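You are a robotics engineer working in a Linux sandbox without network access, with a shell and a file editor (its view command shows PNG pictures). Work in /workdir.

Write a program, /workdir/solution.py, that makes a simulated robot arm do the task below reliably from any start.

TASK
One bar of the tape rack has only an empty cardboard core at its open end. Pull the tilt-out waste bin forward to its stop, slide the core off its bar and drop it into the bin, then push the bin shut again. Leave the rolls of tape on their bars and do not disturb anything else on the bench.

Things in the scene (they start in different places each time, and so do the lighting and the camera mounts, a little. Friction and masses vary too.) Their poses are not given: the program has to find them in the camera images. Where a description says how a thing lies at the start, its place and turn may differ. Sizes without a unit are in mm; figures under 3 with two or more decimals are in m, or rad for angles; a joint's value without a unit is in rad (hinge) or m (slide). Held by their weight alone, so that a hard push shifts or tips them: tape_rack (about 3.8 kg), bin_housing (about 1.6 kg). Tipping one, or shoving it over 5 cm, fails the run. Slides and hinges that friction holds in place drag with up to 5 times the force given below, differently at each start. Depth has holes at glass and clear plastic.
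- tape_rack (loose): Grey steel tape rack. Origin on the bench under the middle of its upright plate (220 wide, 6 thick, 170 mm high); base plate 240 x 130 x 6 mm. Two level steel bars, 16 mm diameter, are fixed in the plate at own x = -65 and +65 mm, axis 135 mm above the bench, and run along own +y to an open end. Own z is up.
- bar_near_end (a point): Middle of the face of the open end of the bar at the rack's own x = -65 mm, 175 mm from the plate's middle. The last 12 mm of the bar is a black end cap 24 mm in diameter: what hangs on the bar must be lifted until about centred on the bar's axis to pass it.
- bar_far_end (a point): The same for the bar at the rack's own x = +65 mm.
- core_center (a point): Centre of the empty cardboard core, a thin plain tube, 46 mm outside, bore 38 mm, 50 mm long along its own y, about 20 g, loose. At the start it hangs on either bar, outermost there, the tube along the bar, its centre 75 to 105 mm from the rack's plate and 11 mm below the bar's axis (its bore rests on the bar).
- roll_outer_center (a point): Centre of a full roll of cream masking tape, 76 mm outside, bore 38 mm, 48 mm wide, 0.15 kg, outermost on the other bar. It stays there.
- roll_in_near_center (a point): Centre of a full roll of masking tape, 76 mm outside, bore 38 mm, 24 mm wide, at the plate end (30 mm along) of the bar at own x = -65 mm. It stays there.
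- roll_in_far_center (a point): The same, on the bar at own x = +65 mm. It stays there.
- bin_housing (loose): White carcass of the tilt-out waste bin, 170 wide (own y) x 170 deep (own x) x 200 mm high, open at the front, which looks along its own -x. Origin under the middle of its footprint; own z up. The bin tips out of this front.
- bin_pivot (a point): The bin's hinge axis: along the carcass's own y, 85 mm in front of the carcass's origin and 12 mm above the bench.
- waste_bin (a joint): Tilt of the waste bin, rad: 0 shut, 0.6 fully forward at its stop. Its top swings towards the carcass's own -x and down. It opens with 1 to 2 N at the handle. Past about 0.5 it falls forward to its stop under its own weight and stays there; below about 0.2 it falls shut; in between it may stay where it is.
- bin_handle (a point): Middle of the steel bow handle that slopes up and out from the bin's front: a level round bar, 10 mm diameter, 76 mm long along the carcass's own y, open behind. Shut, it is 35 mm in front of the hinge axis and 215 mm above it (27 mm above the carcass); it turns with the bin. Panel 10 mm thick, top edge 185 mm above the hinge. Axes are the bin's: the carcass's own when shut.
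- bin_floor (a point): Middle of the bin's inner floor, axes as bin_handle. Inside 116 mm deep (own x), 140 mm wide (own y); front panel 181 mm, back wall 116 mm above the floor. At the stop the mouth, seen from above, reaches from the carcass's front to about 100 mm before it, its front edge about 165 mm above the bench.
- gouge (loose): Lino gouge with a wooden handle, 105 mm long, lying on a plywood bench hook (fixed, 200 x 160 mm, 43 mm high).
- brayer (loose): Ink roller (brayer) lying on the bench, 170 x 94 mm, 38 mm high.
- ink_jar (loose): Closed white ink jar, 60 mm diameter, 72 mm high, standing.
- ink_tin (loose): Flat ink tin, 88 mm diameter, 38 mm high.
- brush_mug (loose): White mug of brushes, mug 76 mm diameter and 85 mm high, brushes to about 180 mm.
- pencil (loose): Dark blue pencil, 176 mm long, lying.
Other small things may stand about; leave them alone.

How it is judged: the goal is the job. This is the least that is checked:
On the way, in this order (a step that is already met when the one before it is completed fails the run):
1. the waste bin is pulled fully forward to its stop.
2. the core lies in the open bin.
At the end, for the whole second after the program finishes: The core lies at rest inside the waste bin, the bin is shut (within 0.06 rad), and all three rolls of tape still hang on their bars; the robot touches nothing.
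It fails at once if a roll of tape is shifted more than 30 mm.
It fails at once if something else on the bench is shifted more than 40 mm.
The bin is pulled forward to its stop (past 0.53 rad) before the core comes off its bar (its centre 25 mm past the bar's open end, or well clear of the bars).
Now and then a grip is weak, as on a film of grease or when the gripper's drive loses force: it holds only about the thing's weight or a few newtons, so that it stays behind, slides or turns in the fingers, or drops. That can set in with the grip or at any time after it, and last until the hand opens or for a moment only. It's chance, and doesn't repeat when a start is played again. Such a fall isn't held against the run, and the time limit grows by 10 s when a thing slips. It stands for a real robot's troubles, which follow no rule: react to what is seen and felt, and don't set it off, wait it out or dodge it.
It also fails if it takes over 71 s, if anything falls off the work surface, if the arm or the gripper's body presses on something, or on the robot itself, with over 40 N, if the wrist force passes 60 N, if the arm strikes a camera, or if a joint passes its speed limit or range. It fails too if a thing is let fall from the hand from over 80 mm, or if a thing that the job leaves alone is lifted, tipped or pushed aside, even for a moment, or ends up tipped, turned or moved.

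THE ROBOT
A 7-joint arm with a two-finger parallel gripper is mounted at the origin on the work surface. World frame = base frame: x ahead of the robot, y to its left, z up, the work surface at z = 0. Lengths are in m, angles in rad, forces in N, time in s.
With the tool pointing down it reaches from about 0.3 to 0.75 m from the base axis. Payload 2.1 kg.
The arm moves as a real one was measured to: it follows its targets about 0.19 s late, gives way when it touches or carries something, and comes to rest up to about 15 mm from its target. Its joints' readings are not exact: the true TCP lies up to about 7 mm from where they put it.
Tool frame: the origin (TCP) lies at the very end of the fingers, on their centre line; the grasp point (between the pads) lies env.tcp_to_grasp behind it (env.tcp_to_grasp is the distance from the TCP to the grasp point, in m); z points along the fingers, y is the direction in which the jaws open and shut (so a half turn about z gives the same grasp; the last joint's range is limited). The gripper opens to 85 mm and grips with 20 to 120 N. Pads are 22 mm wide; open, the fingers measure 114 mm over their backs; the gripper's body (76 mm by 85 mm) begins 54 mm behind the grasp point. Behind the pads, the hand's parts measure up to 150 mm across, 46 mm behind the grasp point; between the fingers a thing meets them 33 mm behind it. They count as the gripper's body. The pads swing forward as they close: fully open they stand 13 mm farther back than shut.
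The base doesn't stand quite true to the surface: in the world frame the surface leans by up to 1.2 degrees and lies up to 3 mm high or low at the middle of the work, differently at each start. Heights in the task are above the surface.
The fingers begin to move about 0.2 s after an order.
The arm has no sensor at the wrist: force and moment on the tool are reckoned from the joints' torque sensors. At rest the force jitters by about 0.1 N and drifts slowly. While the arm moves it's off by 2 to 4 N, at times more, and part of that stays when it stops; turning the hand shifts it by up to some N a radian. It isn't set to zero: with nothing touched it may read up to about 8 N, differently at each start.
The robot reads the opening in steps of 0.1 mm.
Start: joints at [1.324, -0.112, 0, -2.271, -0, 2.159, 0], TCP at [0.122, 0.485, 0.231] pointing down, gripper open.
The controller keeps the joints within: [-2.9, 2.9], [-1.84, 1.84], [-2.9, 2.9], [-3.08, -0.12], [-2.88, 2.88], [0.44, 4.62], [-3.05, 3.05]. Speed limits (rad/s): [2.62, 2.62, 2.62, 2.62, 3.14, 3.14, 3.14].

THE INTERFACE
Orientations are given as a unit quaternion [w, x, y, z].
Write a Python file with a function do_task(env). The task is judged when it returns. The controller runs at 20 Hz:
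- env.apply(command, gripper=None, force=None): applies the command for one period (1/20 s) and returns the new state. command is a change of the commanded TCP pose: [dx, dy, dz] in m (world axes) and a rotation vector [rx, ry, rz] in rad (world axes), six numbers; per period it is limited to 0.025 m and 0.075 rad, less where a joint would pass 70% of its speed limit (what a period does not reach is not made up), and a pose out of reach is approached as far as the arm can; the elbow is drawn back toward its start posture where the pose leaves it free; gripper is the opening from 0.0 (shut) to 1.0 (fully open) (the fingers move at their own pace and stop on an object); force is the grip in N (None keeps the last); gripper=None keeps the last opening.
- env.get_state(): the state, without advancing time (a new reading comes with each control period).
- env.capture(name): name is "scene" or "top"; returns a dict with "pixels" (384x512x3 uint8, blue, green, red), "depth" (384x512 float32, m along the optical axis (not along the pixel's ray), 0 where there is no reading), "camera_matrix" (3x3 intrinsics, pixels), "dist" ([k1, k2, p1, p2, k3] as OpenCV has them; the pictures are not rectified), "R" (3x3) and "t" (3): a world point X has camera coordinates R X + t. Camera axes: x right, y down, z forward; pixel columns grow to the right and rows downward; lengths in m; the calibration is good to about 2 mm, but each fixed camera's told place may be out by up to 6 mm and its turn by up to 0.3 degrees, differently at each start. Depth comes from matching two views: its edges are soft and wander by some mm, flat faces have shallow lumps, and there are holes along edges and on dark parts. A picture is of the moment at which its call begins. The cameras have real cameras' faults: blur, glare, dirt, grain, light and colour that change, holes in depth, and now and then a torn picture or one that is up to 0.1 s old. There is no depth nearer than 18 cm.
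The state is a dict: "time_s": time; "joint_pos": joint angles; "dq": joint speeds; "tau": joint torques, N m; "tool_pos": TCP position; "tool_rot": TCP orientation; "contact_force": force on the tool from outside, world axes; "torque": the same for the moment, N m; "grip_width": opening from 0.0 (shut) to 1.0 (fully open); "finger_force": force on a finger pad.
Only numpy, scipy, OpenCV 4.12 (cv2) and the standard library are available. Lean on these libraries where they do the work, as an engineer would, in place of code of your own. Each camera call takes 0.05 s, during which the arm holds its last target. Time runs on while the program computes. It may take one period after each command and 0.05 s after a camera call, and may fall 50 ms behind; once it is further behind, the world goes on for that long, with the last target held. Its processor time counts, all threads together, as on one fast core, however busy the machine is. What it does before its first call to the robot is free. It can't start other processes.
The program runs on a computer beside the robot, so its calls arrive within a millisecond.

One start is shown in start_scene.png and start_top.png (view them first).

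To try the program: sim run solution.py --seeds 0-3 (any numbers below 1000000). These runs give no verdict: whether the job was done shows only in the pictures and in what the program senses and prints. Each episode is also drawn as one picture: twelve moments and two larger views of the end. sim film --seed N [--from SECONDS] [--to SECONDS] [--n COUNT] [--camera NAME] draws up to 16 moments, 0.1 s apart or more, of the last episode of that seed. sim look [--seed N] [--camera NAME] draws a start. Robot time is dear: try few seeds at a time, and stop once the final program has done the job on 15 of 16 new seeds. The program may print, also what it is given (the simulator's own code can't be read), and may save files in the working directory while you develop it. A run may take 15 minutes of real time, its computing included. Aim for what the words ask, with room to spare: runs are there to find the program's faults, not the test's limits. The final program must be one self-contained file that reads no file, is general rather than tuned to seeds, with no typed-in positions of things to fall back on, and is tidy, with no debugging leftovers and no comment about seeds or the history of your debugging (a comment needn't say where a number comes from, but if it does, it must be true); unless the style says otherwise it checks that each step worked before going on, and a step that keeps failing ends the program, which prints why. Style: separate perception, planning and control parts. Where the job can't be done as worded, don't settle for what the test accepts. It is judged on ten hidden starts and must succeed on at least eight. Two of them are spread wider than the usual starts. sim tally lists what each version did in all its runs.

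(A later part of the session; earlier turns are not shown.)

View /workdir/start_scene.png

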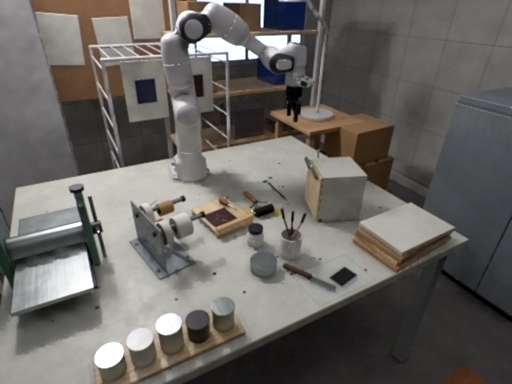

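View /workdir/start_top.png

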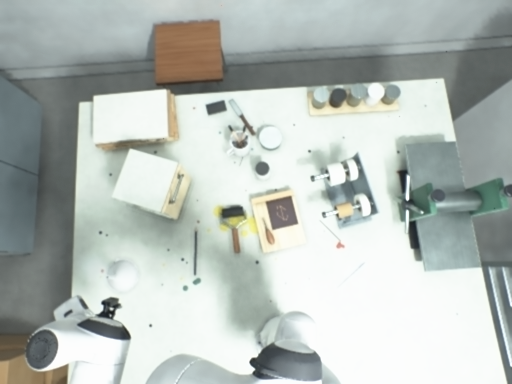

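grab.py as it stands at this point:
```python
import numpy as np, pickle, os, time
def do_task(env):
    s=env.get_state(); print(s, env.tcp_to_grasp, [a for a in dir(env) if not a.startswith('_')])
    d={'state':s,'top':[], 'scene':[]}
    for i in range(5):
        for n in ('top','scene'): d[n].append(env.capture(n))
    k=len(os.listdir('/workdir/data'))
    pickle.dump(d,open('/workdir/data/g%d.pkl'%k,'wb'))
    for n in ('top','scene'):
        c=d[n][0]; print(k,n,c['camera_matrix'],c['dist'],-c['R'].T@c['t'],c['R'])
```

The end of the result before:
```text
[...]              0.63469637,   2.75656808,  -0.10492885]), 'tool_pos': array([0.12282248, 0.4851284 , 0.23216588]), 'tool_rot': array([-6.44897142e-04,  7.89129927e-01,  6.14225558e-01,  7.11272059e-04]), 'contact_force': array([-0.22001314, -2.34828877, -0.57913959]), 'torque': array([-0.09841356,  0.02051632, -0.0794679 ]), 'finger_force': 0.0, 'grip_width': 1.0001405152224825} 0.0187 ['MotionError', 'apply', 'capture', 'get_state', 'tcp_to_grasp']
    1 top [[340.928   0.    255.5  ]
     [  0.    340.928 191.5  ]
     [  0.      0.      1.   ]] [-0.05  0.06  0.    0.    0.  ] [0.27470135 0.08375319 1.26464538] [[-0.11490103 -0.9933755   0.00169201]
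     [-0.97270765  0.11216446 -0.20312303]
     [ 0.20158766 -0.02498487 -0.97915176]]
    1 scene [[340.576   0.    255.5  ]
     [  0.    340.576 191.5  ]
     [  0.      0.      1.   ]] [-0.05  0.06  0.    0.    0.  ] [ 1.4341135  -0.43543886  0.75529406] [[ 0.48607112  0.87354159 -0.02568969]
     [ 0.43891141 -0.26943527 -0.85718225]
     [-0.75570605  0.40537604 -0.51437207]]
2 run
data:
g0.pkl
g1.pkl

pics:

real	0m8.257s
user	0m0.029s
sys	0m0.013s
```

```bash
cd /workdir; sed -i 's/^    s=env.get_state().*/    s=env.get_state()/; /for n in (.top.,.scene.):$/d; /c=d\[n\]\[0\]/d' grab.py; cat grab.py; sim run grab.py --seeds 2-11 | tail -3; ls data pics
cat > v.py <<'E'
import pickle,numpy as np,cv2
for n in ('top','scene'):
    im=[pickle.load(open(f'data/g{k}.pkl','rb'))[n][0]['pixels'] for k in range(12)]
    cv2.imwrite(f'all_{n}.png',np.vstack([np.hstack(im[i*4:i*4+4]) for i in range(3)]))
E
python3 v.py
```

View /workdir/all_top.png

View /workdir/all_scene.png

```text
import numpy as np, pickle, os, time
def do_task(env):
    s=env.get_state()
    d={'state':s,'top':[], 'scene':[]}
    for i in range(5):
        for n in ('top','scene'): d[n].append(env.capture(n))
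    k=len(os.listdir('/workdir/data'))
    pickle.dump(d,open('/workdir/data/g%d.pkl'%k,'wb'))
seed 11: ran (1.8 s)
  peaks (forces smoothed over 0.04 s; joint_speed as a share of its limit): {'wrist_N': 0.04, 'joint_speed': 0.0}
10 run
data:
g0.pkl
g1.pkl
g10.pkl
g11.pkl
g2.pkl
g3.pkl
g4.pkl
g5.pkl
g6.pkl
g7.pkl
g8.pkl
g9.pkl

pics:
```

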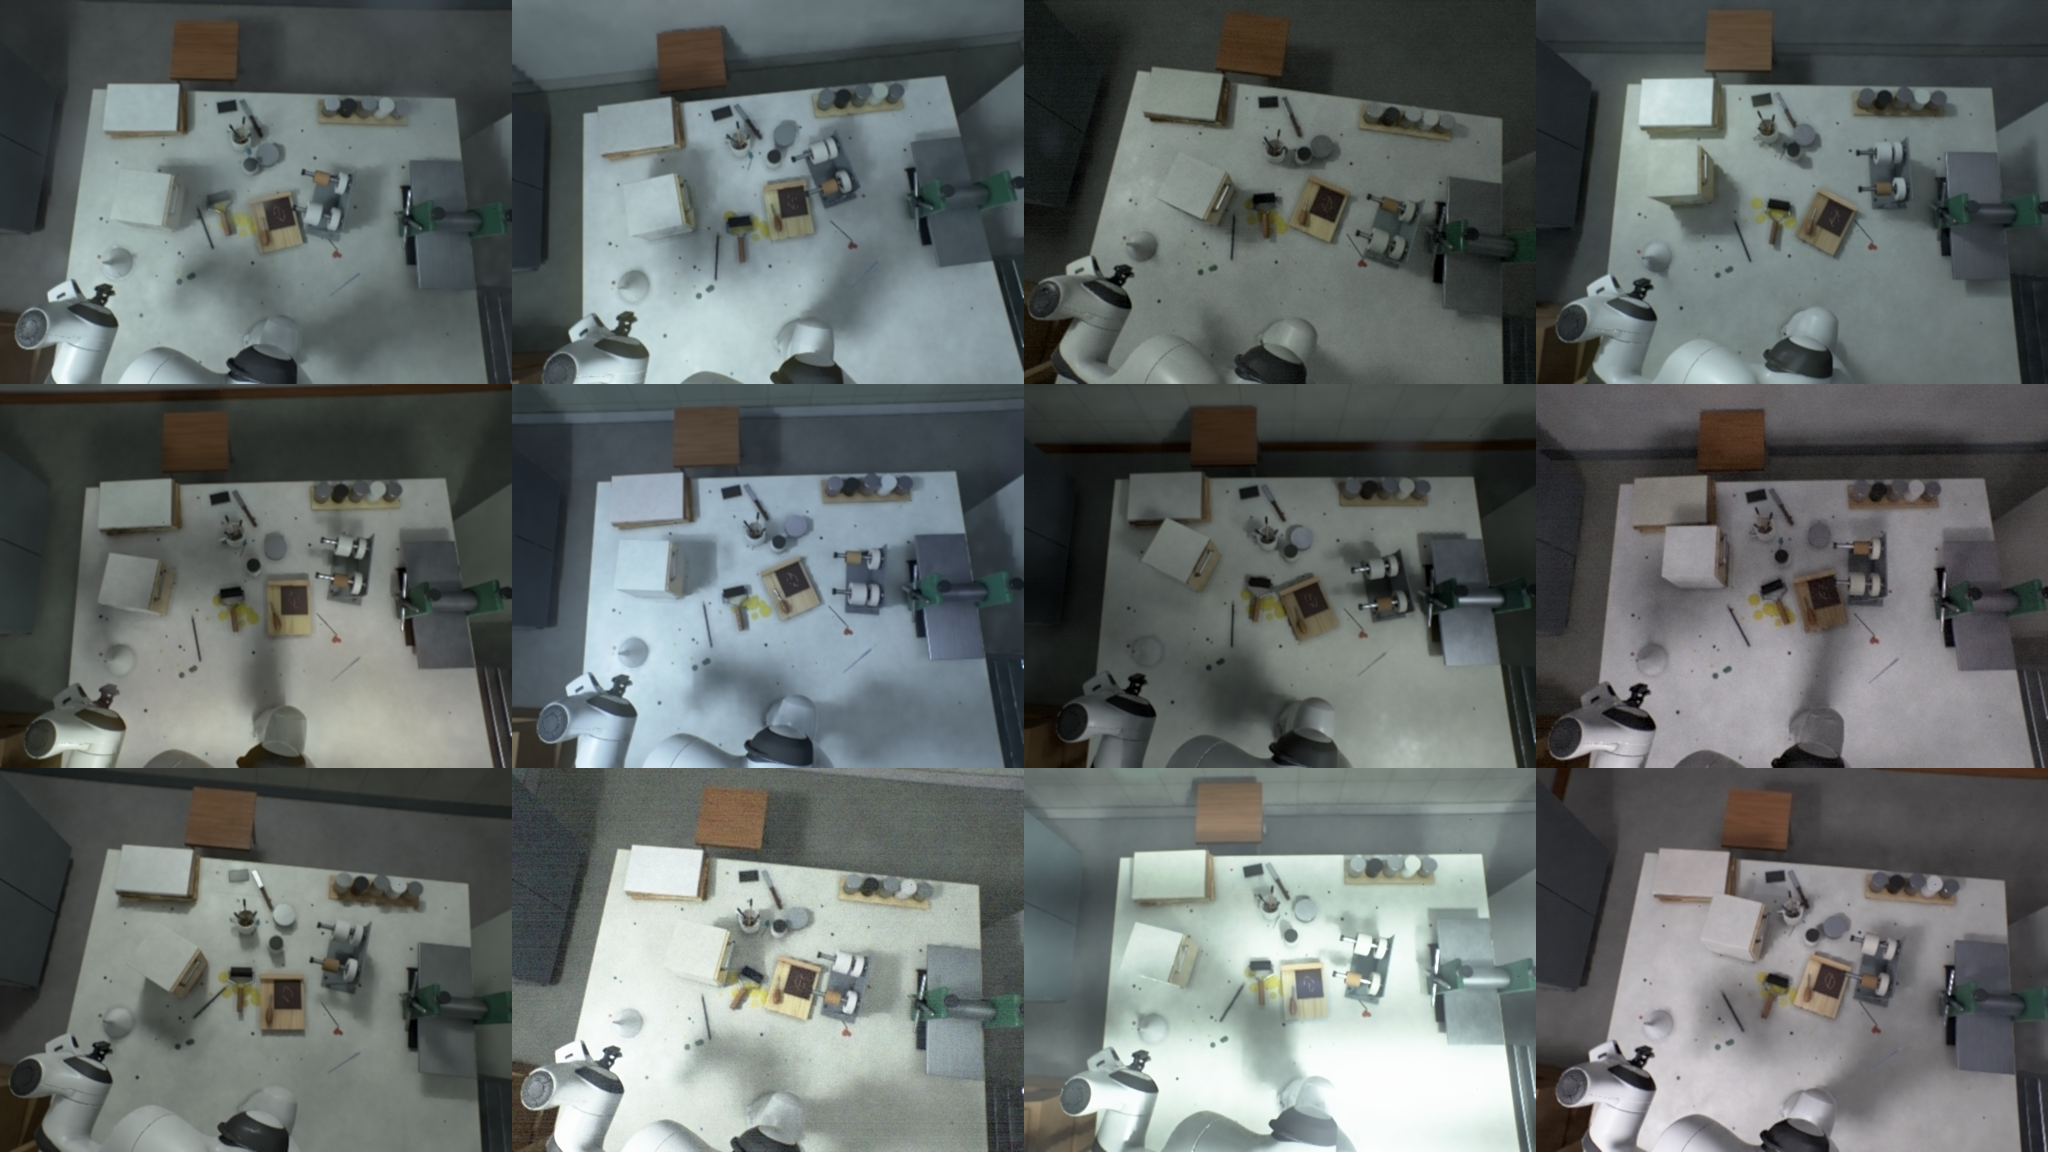

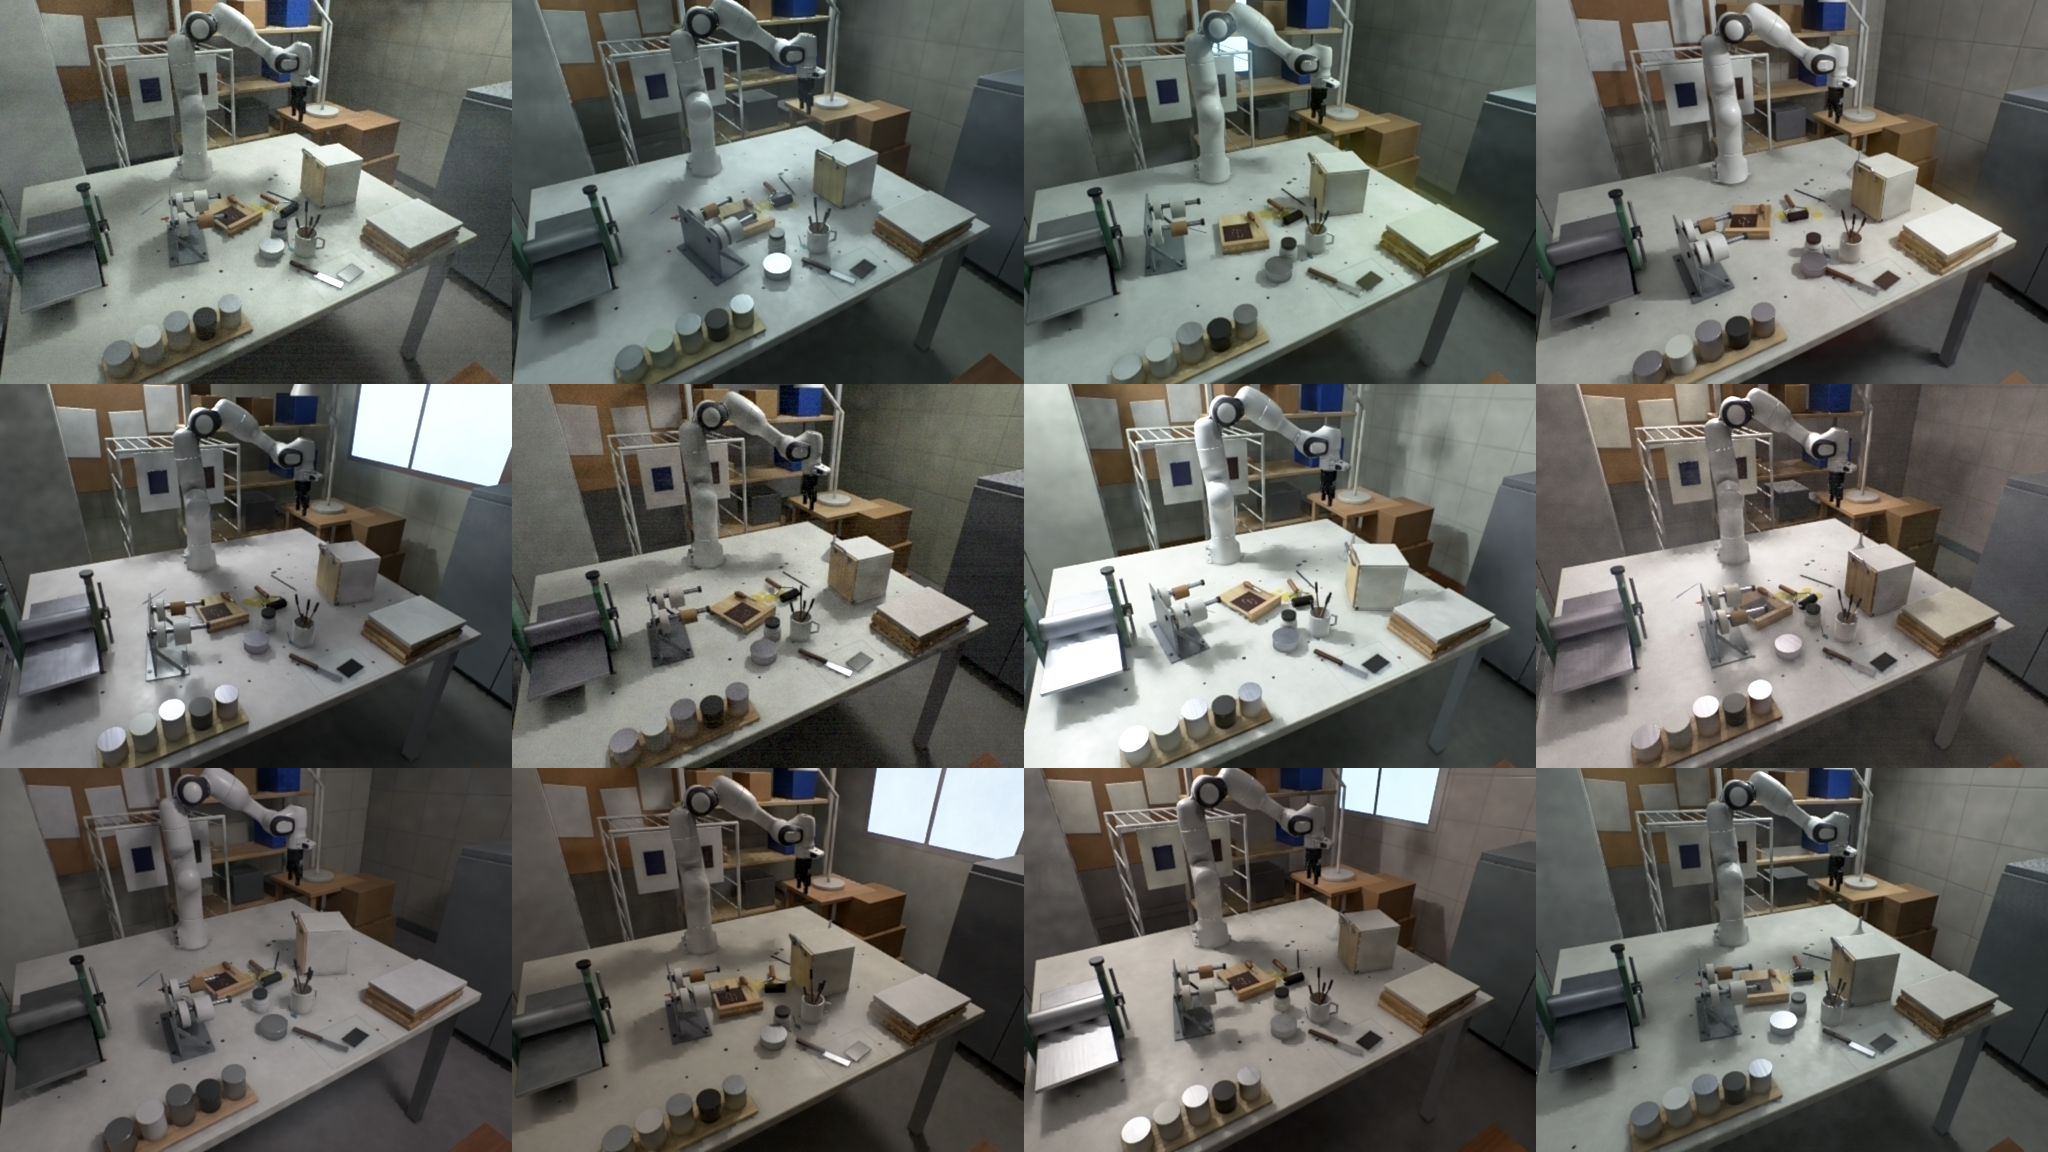

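```bash
cd /workdir; cat > util.py <<'E'
import pickle,numpy as np,cv2,warnings
warnings.simplefilter('ignore')
def load(k): return pickle.load(open(f'/workdir/data/g{k}.pkl','rb'))
def fuse(cs):
    c=dict(cs[0]); D=np.stack([x['depth'] for x in cs]); D[D==0]=np.nan
    c['depth']=np.nanmedian(D,0); c['pixels']=np.median(np.stack([x['pixels'] for x in cs]),0).astype(np.uint8); return c
def cloud(c):
    v,u=np.mgrid[:384,:512]
    n=cv2.undistortPoints(np.stack([u,v],-1).reshape(-1,1,2).astype(float),c['camera_matrix'],c['dist']).reshape(384,512,2)
    P=np.dstack([n,np.ones((384,512))])*c['depth'][...,None]
    return (P-c['t'])@c['R']
def proj(c,X):
    return cv2.projectPoints(np.asarray(X,float).reshape(-1,3),cv2.Rodrigues(c['R'])[0],c['t'],c['camera_matrix'],c['dist'])[0].reshape(-1,2)
E
cat > v.py <<'E'
from util import *
rows=[]
for k in (0,6):
  d=load(k)
  for n in ('top','scene'):
    c=fuse(d[n]);P=cloud(c)
    D=np.stack([x['depth'] for x in d[n]]);D[D==0]=np.nan;print(np.nanmedian(np.nanstd(D,0)))
    h=cv2.applyColorMap(np.clip(np.nan_to_num(P[...,2])/0.25*255,0,255).astype(np.uint8),cv2.COLORMAP_TURBO);h[np.isnan(P[...,2])]=0
    r=[]
    for X in ([0.5,-0.22,0.1],[0.5,0.37,0.1]):
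        u,v=proj(c,X)[0].astype(int)
        for im in (c['pixels'],h): r.append(cv2.resize(im[v-55:v+55,u-55:u+55],(495,495),interpolation=cv2.INTER_CUBIC if im is not h else 0))
    rows.append(np.hstack(r))
cv2.imwrite('v.png',np.vstack(rows))
E
python3 v.py
```

View /workdir/v.png

```text
0.0028330411
0.0035538003
0.0028050258
0.0034728723
```

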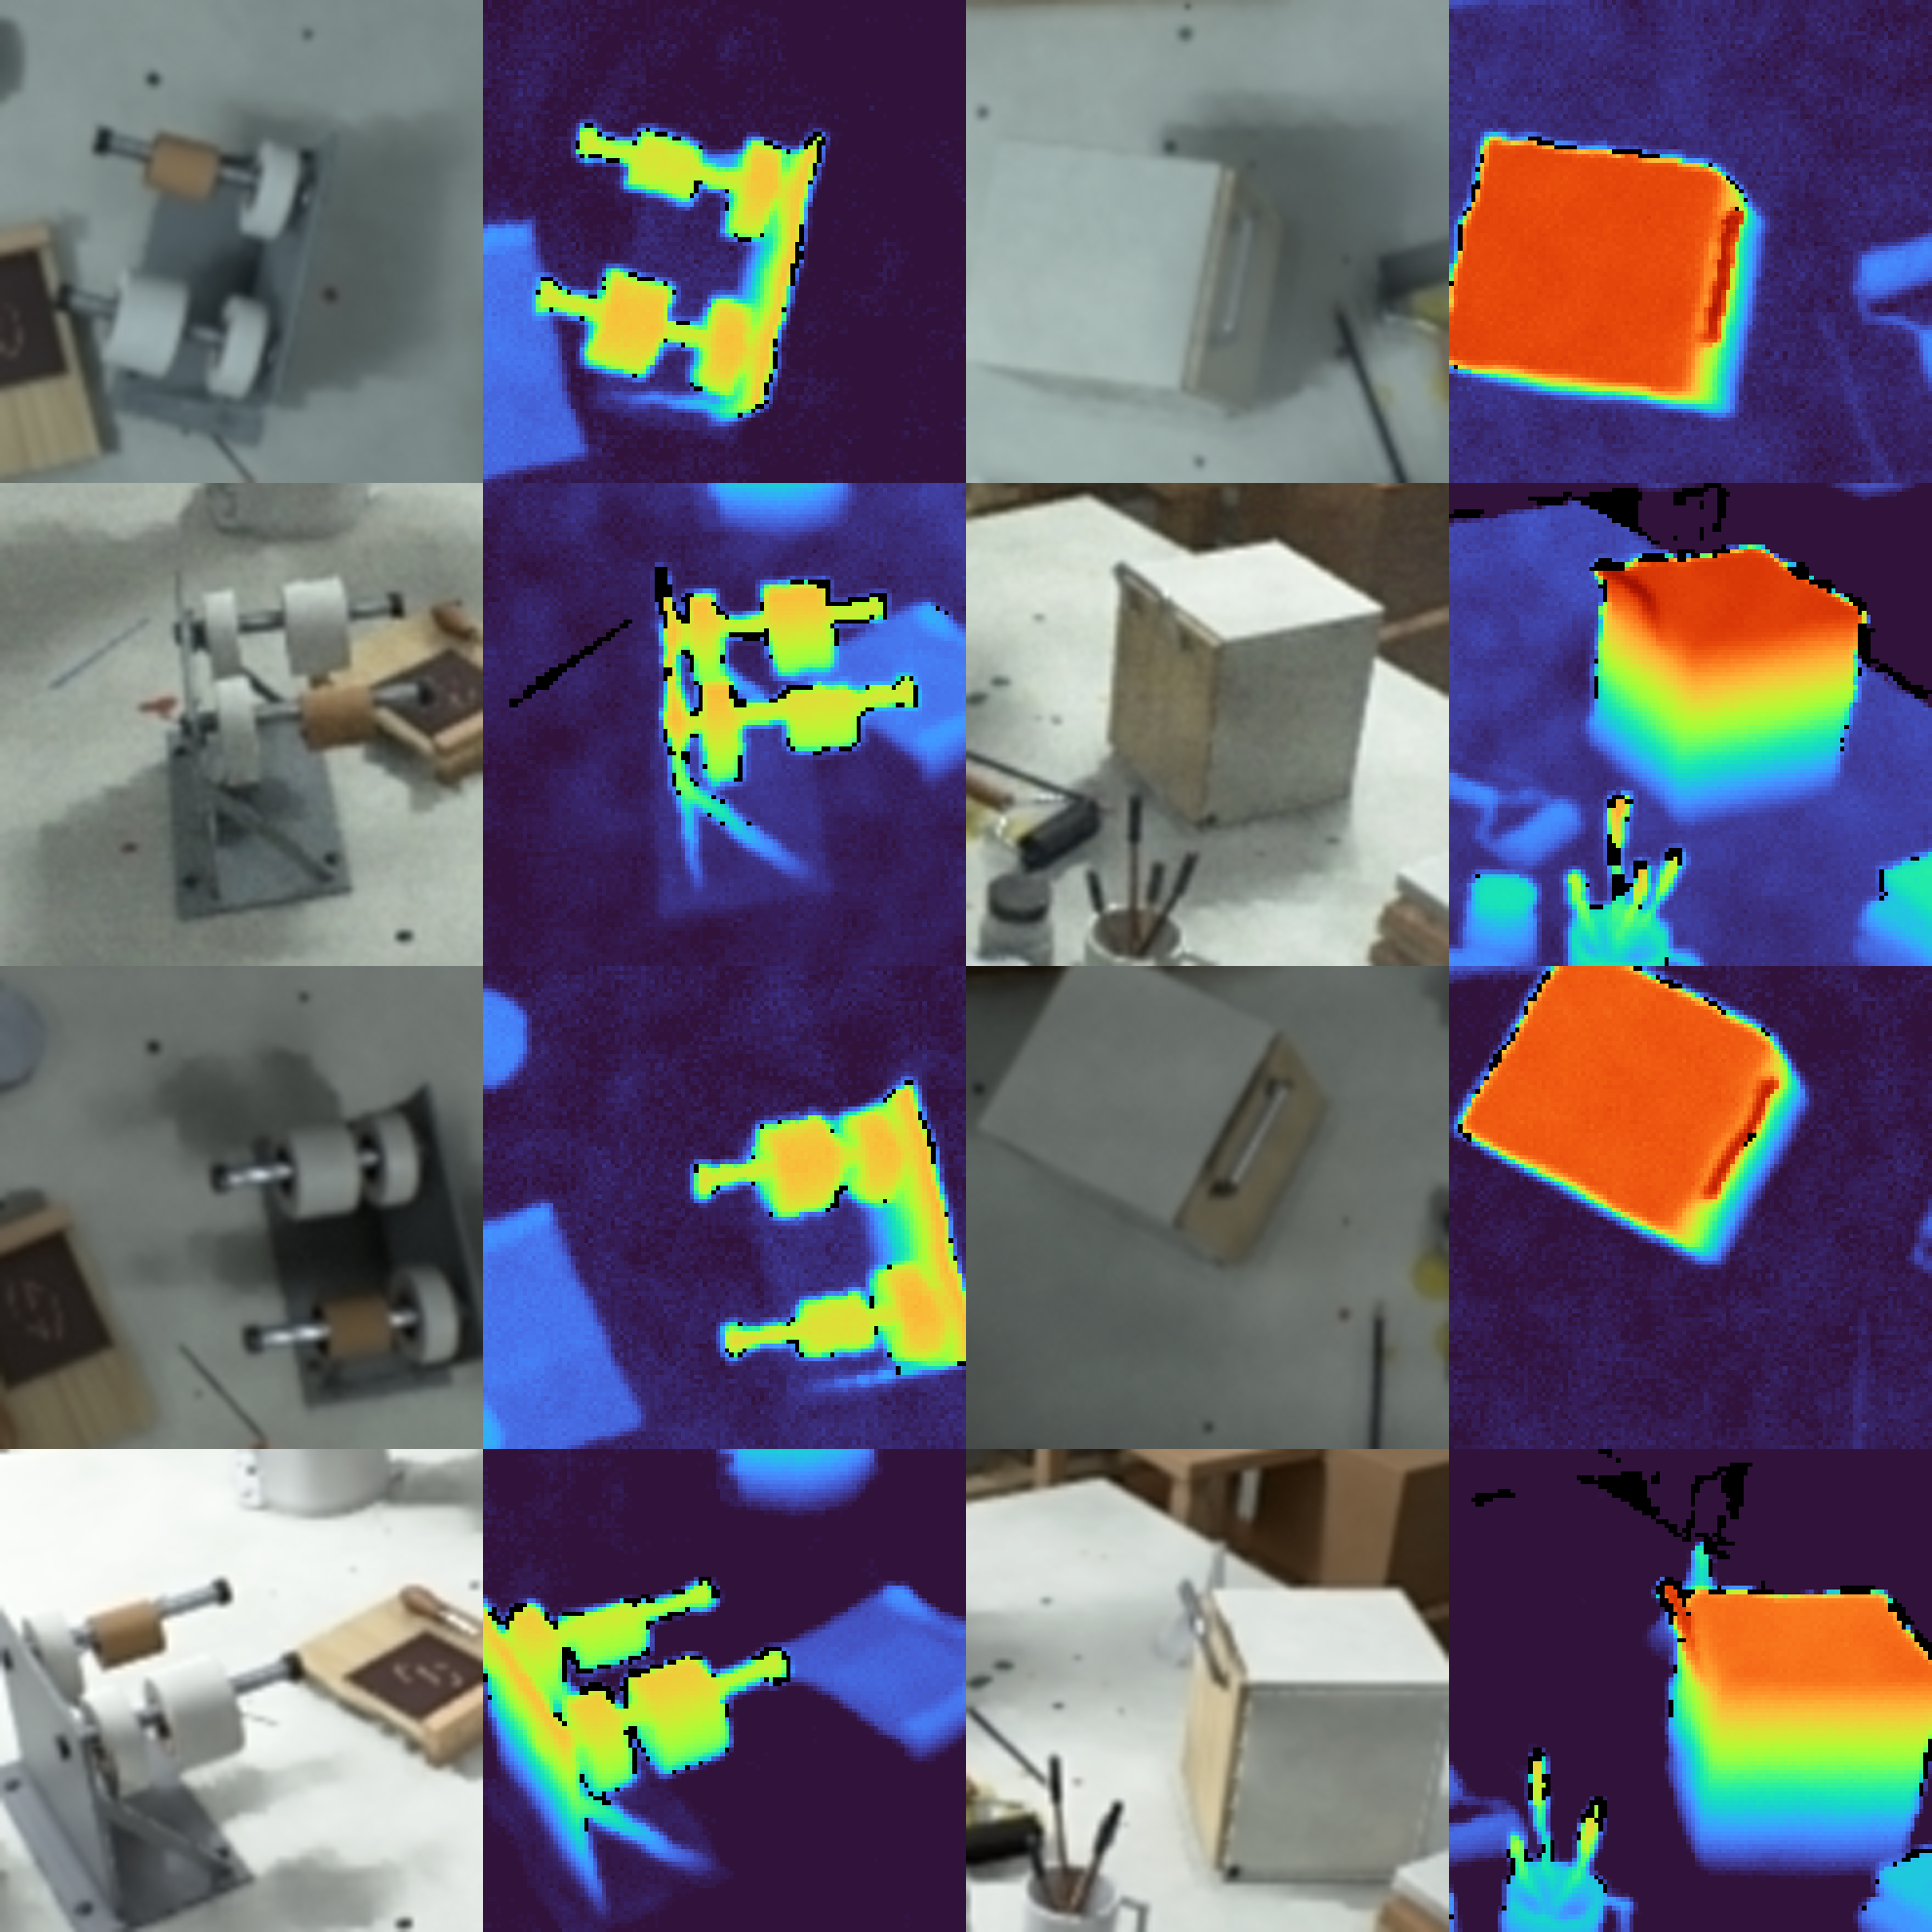

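```bash
cd /workdir; cat > per.py <<'E'
import numpy as np, cv2
from scipy.optimize import least_squares
from scipy.spatial.transform import Rotation

CAMERAS = ("top", "scene")
UP = np.array([0.0, 0.0, 1.0])
WORK_LO, WORK_HI = np.array([0.15, -0.65]), np.array([0.95, 0.70])
CELL = 0.005

BAR_X, BAR_Z, BAR_LEN, BAR_R = 0.065, 0.135, 0.175, 0.008
CAP_R, CAP_LEN = 0.012, 0.012
CORE_R, CORE_BORE, CORE_LEN, HANG = 0.023, 0.019, 0.050, 0.011
ROLL_R = 0.038
BOX_HALF, BOX_H = 0.085, 0.200
HINGE = np.array([-0.085, 0.0, 0.012])
HANDLE = np.array([-0.035, 0.0, 0.215])
BIN_STOP = 0.6

def rot(axis, angle):
    return Rotation.from_rotvec(np.asarray(axis, float) * angle).as_matrix()

class Frame:
    def __init__(self, R, p):
        self.R, self.p = np.asarray(R, float), np.asarray(p, float)
    def to_world(self, X):
        return np.asarray(X) @ self.R.T + self.p
    def to_local(self, X):
        return (np.asarray(X) - self.p) @ self.R
    def child(self, p, R=np.eye(3)):
        return Frame(self.R @ R, self.to_world(p))

_rays={}
class View:
    def __init__(self, shots):
        c=shots[0]
        self.K,self.dist,self.R,self.t=c['camera_matrix'],np.asarray(c['dist']),c['R'],c['t']
        self.eye=-self.R.T@self.t
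        key=self.K.tobytes()
        if key not in _rays:
            v,u=np.mgrid[:384,:512]
            n=cv2.undistortPoints(np.stack([u,v],-1).reshape(-1,1,2).astype(np.float32),self.K,self.dist).reshape(384,512,2)
            _rays[key]=np.dstack([n,np.ones((384,512),np.float32)])
        self.rays=_rays[key]@self.R.astype(np.float32)
        D=np.sort(np.stack([s['depth'] for s in shots]),0)
        n=len(shots); good=(D>0).sum(0)
        lo=np.take_along_axis(D,np.minimum(n-good+(good-1)//2,n-1).clip(0)[None],0)[0]
        hi=np.take_along_axis(D,np.minimum(n-good+good//2,n-1)[None],0)[0]
        self.depth=np.where(2*good>n,(lo+hi)/2,0)
        self.bgr=np.sort(np.stack([s['pixels'] for s in shots]),0)[n//2]
        self.valid=self.depth>0
        self.xyz=self.rays*self.depth[...,None]+self.eye.astype(np.float32)
        k=np.ones((3,3),np.uint8)
        self.smooth=self.valid&(cv2.dilate(self.depth,k)-cv2.erode(self.depth,k)<0.03)
    def project(self,X):
        return cv2.projectPoints(np.asarray(X,float).reshape(-1,3),cv2.Rodrigues(self.R)[0],self.t,self.K,self.dist)[0].reshape(-1,2)

def sd_box(P,c,h):
    q=np.abs(P-c)-h
    return np.linalg.norm(np.maximum(q,0),axis=-1)+np.minimum(q.max(-1),0)
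def sd_cyl(P,c,r,l):
    a=np.hypot(P[:,0]-c[0],P[:,2]-c[2])-r; b=np.abs(P[:,1]-c[1])-l/2
    return np.hypot(np.maximum(a,0),np.maximum(b,0))+np.minimum(np.maximum(a,b),0)

def fit_bench(view):
    P=view.xyz[::3,::3][view.smooth[::3,::3]].astype(float)
    P=P[(P[:,:2]>WORK_LO).all(1)&(P[:,:2]<WORK_HI).all(1)]
    A=np.c_[P[:,:2],np.ones(len(P))]; c=np.zeros(3)
    for tol in (0.03,0.015,0.008,0.005,0.005):
        m=np.abs(A@c-P[:,2])<tol
        c=np.linalg.lstsq(A[m],P[m,2],rcond=None)[0]
    n=np.array([-c[0],-c[1],1]); n/=np.linalg.norm(n)
    return Frame(rot(np.cross(UP,n),1.0),[0,0,c[2]])

def height_map(view,bench):
    P=bench.to_local(view.xyz[view.valid])
    shape=np.round((WORK_HI-WORK_LO)/CELL).astype(int)
    ij=np.floor((P[:,:2]-WORK_LO)/CELL).astype(int)
    m=(ij>=0).all(1)&(ij<shape).all(1)&(P[:,2]<0.26)
    H=np.zeros(shape,np.float32); np.maximum.at(H,tuple(ij[m].T),P[m,2].astype(np.float32))
    return H

def sd_rack(P,side,core_y,roll_y):
    d=[sd_box(P,[0,0,0.085],[0.11,0.003,0.085]),sd_cyl(P,[side*BAR_X,core_y,BAR_Z-HANG],CORE_R,CORE_LEN),
       sd_cyl(P,[-side*BAR_X,roll_y,BAR_Z-HANG],ROLL_R,0.048)]
    Q=np.c_[np.abs(P[:,0]),P[:,1:]]
    d+=[sd_cyl(Q,[BAR_X,BAR_LEN/2,BAR_Z],BAR_R,BAR_LEN),sd_cyl(Q,[BAR_X,BAR_LEN-CAP_LEN/2,BAR_Z],CAP_R,CAP_LEN),
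        sd_cyl(Q,[BAR_X,0.03,BAR_Z-HANG],ROLL_R,0.024)]
    return np.min(d,0)

def search_rack(H):
    tall=((H>0.105)&(H<0.185)).astype(np.float32)
    g=np.arange(-30,31)*CELL
    G=np.stack(np.meshgrid(g,g,indexing='ij'),-1).reshape(-1,2)
    mid=np.array([0,0.08]); best=(-np.inf,)
    for side in (-1,1):
        T=(sd_rack(np.c_[G+mid,np.full(len(G),BAR_Z-0.003)],side,0.09,0.09)<0.003).reshape(61,61).astype(np.float32)
        T=T-0.5*cv2.dilate(T,np.ones((11,11),np.uint8))
        for deg in range(0,360,6):
            Tr=cv2.warpAffine(T,cv2.getRotationMatrix2D((30,30),deg,1),(61,61))
            _,s,_,(j,i)=cv2.minMaxLoc(cv2.filter2D(tall,-1,Tr,borderType=cv2.BORDER_CONSTANT))
            s/=T[T>0].sum()
            if s>best[0]:
                yaw=np.radians(deg)
                xy=WORK_LO+(np.array([i,j])+.5)*CELL-rot(UP,yaw)[:2,:2]@mid
                best=(s,xy,yaw,side)
    return best

def robust_fit(res,x0,scales=(0.006,0.002)):
    x=np.array(x0,float)
    for s in scales:
        x=least_squares(res,x,loss='cauchy',f_scale=s,x_scale=0.01,diff_step=None,max_nfev=15,xtol=1e-4,ftol=1e-4).x
    return x

def fit_rack(view,bench,xy,yaw,side,ys=(0.09,0.09)):
    f0=bench.child([*xy,0],rot(UP,yaw))
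    P=f0.to_local(view.xyz[view.smooth])
    P=P[(np.abs(P[:,0])<0.13)&(P[:,1]>-0.03)&(P[:,1]<0.2)&(P[:,2]>0.085)&(P[:,2]<0.19)]
    res=lambda x: sd_rack((P-x[:3])@rot(UP,x[3]),side,x[4],x[5])
    x=robust_fit(res,[0,0,0,0,*ys])
    return f0.child(x[:3],rot(UP,x[3])),x[4],x[5],np.mean(np.abs(res(x))<0.003),len(P)

def search_bin(H):
    m=cv2.morphologyEx((np.abs(H-BOX_H)<0.012).astype(np.uint8),cv2.MORPH_CLOSE,np.ones((3,3),np.uint8))
    m=cv2.morphologyEx(m,cv2.MORPH_OPEN,np.ones((7,7),np.uint8))
    n,lab,st,_=cv2.connectedComponentsWithStats(m)
    k=1+np.argmin(np.abs(st[1:,4]*CELL**2-0.032))
    c,size,deg=cv2.minAreaRect(np.argwhere(lab==k).astype(np.float32))
    xy=WORK_LO+(np.array(c)+.5)*CELL
    hi=WORK_LO+(np.argwhere(H>BOX_H+0.015)+.5)*CELL-xy
    def score(yaw):
        L=hi@rot(UP,yaw)[:2,:2]
        return np.sum((np.abs(L[:,0]+0.112)<0.02)&(np.abs(L[:,1])<0.045))
    yaw=max(np.radians(deg)+np.arange(4)*np.pi/2,key=score)
    return xy,yaw,score(yaw),size

def sd_bin(P,t=0.010):
    return np.minimum(sd_box(P,[-t/2,0,BOX_H/2],[BOX_HALF+t/2,BOX_HALF,BOX_H/2]),sd_cyl(P,HINGE+HANDLE,0.005,0.076))
def fit_bin(view,bench,xy,yaw):
    f0=bench.child([*xy,0],rot(UP,yaw))
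    P=f0.to_local(view.xyz[view.smooth])
    P=P[(np.abs(P[:,0]+0.015)<0.125)&(np.abs(P[:,1])<0.11)&(P[:,2]>0.03)&(P[:,2]<0.25)]
    res=lambda x: sd_bin((P-x[:3])@rot(UP,x[3]))
    x=robust_fit(res,[0,0,0,0])
    return f0.child(x[:3],rot(UP,x[3])),np.mean(np.abs(res(x))<0.003),len(P)
E
cat > t.py <<'E'
from util import load; from per import *; import time
np.set_printoptions(precision=1,suppress=True,linewidth=200)
yw=lambda f:np.degrees(np.arctan2(f.R[1,0],f.R[0,0]))
def cylpts(c,r,l):
    a=np.linspace(0,6.283,40); return [np.c_[c[0]+r*np.cos(a),np.full(40,c[1]+s*l/2),c[2]+r*np.sin(a)] for s in(-1,1)]
def crop(v,X,lines,w=40,S=6):
    u0=(v.project(X)[0]-w).astype(int)
    im=cv2.resize(v.bgr[u0[1]:u0[1]+2*w,u0[0]:u0[0]+2*w],None,fx=S,fy=S,interpolation=cv2.INTER_CUBIC)
    im=cv2.normalize(im,None,0,255,cv2.NORM_MINMAX)
    for L in lines: cv2.polylines(im,[(((v.project(L)-u0+.5)*S-.5)*16).astype(np.int32)],False,(0,0,255),1,cv2.LINE_AA,4)
    return im
if __name__=='__main__':
  rows=[]
  for k in range(12):
    d=load(k); t0=time.process_time()
    V={n:View(d[n]) for n in CAMERAS}; B={n:fit_bench(V[n]) for n in CAMERAS}; t1=time.process_time()
    H=height_map(V['top'],B['top']); s,xy,yaw,side=search_rack(H); bxy,byaw,sc,size=search_bin(H); t2=time.process_time()
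    print(k,round(s,2),side,sc,np.array(size)*5); r=[]
    for n in CAMERAS:
        f,cy,ry,q,N=fit_rack(V[n],B[n],xy,yaw,side); b,qb,Nb=fit_bin(V[n],B[n],bxy,byaw)
        print('  %5s'%n,B[n].R[:2,2]*1e3,'rack',f.p*1e3,'%.1f dz %.1f cy %.1f ry %.1f q %.2f'%(yw(f),B[n].to_local(f.p)[2]*1e3,cy*1e3,ry*1e3,q),N,'bin',b.p*1e3,'%.1f dz %.1f %.2f'%(yw(b),B[n].to_local(b.p)[2]*1e3,qb))
        L=cylpts([side*BAR_X,cy,.124],.023,.05)+cylpts([-side*BAR_X,ry,.124],.038,.048)+cylpts([BAR_X,.169,.135],.012,.012)+cylpts([-BAR_X,.169,.135],.012,.012)
        r.append(crop(V[n],f.to_world([0,.09,.12]),[f.to_world(x) for x in L]))
        L=[[[-.085,-.085,.2],[.085,-.085,.2],[.085,.085,.2],[-.085,.085,.2],[-.085,-.085,.2]],[[-.12,-.038,.227],[-.12,.038,.227]]]
        r.append(crop(V[n],b.to_world([-.02,0,.17]),[b.to_world(x) for x in L]))
    rows.append(np.hstack(r))
  print(t1-t0,t2-t1,time.process_time()-t2)
  cv2.imwrite('v.png',np.vstack(rows[:4]))
E
OMP_NUM_THREADS=1 OPENBLAS_NUM_THREADS=1 python3 t.py
```

View /workdir/v.png

```text
0 0.61 1 29 [184.4 169. ]
    top [  3.2 -10.8] rack [ 471.8 -248.2   -0.5] -13.7 dz -1.4 cy 98.3 ry 98.9 q 0.90 777 bin [468.3 434.8   8. ] 84.0 dz -0.3 0.95
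  scene [  3.6 -14.6] rack [ 471.9 -244.     2.7] -13.8 dz -1.5 cy 99.3 ry 93.5 q 0.92 483 bin [461.6 435.2  13.8] 84.4 dz -0.4 0.93
1 0.65 -1 24 [171.8 199.7]
    top [16.9 -3.5] rack [ 586.  -226.    -8.3] 12.3 dz -0.7 cy 86.3 ry 75.6 q 0.90 1004 bin [497.9 429.8  -4.5] 95.8 dz -0.7 0.96
  scene [15.1 -0.8] rack [ 593.7 -239.    -5.8] 13.4 dz -0.8 cy 99.4 ry 81.6 q 0.88 1437 bin [501.5 420.8  -2.8] 95.8 dz 0.2 0.90
2 0.68 1 34 [201.3 169.8]
    top [ -3.3 -15. ] rack [ 425.8 -364.4   -8.7] -11.6 dz -1.0 cy 95.6 ry 94.7 q 0.90 1141 bin [472.5 373.1   3.6] 74.3 dz 0.1 0.97
  scene [ -0.7 -17.2] rack [ 419.8 -359.5   -4.5] -11.3 dz -0.7 cy 90.2 ry 87.9 q 0.92 658 bin [461.5 373.6   8.6] 74.2 dz -0.2 0.93
3 0.66 -1 22 [171.7 183.7]
    top [-17.4  -1.2] rack [ 565.2 -343.5    2.1] 2.1 dz -1.1 cy 81.6 ry 77.7 q 0.89 1129 bin [537.5 453.9   3.3] 94.2 dz -0.3 0.93
  scene [-19.6  -4.1] rack [ 565.9 -340.4   -6.5] 3.4 dz -0.6 cy 93.5 ry 78.5 q 0.95 867 bin [535.4 458.2  -3.8] 93.8 dz -0.5 0.90
4 0.63 -1 29 [191.  169.3]
    top [13.   2.1] rack [ 543.7 -335.1   -5.6] -13.9 dz -1.3 cy 74.4 ry 86.5 q 0.92 868 bin [508.6 474.3  -5.6] 80.8 dz 0.0 0.94
  scene [15.6  4.4] rack [ 544.6 -337.     9.1] -11.5 dz -0.4 cy 85.3 ry 92.6 q 0.96 720 bin [499.8 473.2   6.8] 79.8 dz 0.2 0.92
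5 0.64 1 27 [190.8 166.5]
    top [  1.2 -17. ] rack [ 480.7 -346.2   -6.9] -5.9 dz -1.6 cy 98.7 ry 83.3 q 0.90 1030 bin [540.6 469.1   7.4] 87.1 dz -1.0 0.94
  scene [  3.6 -14.6] rack [ 483.  -349.    -6.8] -6.4 dz -1.2 cy 103.3 ry 89.5 q 0.95 549 bin [535.1 467.4   6. ] 86.3 dz -0.1 0.92
6 0.67 -1 32 [201.2 169.9]
    top [7.7 3.2] rack [ 476.2 -367.3    3.1] 8.1 dz -1.8 cy 85.4 ry 88.0 q 0.89 1175 bin [586.9 410.8   1. ] 63.4 dz -0.6 0.94
  scene [3.5 6. ] rack [ 487.3 -366.4   -2. ] 8.7 dz -0.3 cy 89.2 ry 91.1 q 0.95 776 bin [592.3 416.   -7.2] 63.6 dz -0.5 0.93
7 0.64 1 23 [180. 170.]
    top [12.9 -0.5] rack [ 550.  -261.3   -0.3] -3.3 dz -0.7 cy 80.8 ry 91.1 q 0.90 955 bin [593.9 387.4   0.3] 89.2 dz 0.1 0.96
  scene [13.4 -5. ] rack [ 546.3 -262.6    1.6] -3.4 dz -0.1 cy 81.1 ry 92.7 q 0.95 675 bin [590.7 384.9   3.7] 89.3 dz -0.7 0.92
8 0.64 -1 26 [201.5 167.9]
    top [-12.8 -15.4] rack [ 568.7 -283.7   -4. ] -6.8 dz -1.8 cy 100.4 ry 85.6 q 0.88 826 bin [481.2 379.8   6.4] 64.8 dz -0.5 0.96
  scene [ -6.4 -17. ] rack [ 568.1 -276.4   -0. ] -7.9 dz -0.2 cy 97.8 ry 85.7 q 0.97 766 bin [477.1 388.8  10.4] 63.8 dz -0.5 0.93
9 0.66 -1 25 [179.4 172.5]
    top [13.6  8.5] rack [ 464.2 -252.2    1.3] -8.7 dz -1.7 cy 88.6 ry 80.4 q 0.86 854 bin [523.6 317.8  -2.4] 82.3 dz 0.2 0.93
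  scene [13.8  3.6] rack [ 458.7 -252.     4.7] -9.2 dz -0.2 cy 91.7 ry 84.5 q 0.95 585 bin [513.2 311.7   1.5] 81.9 dz -0.6 0.96
10 0.65 -1 33 [197.9 171.6]
    top [-3.8  6.6] rack [ 451.6 -284.7   -2.7] -13.4 dz -1.4 cy 102.2 ry 91.5 q 0.88 845 bin [501.5 509.2  -6.7] 76.1 dz -0.3 0.95
  scene [-3.8  8. ] rack [ 457.6 -288.8    0.8] -13.3 dz -0.7 cy 91.2 ry 89.7 q 0.93 586 bin [500.2 501.9  -5.7] 74.7 dz -1.1 0.92
11 0.63 -1 13 [181.7 170.3]
    top [ 17.3 -12.2] rack [ 507.6 -262.4    0.5] -10.7 dz -1.8 cy 79.5 ry 96.0 q 0.91 820 bin [609.5 304.1   5.8] 81.3 dz -1.7 0.95
  scene [ 12.1 -10.5] rack [ 512.1 -259.6   -0.6] -10.3 dz 1.3 cy 75.9 ry 102.1 q 0.94 621 bin [614.7 308.2   2.1] 80.7 dz -0.8 0.96
0.0914912000000001 0.28069934200000013 0.12238729599999942
```

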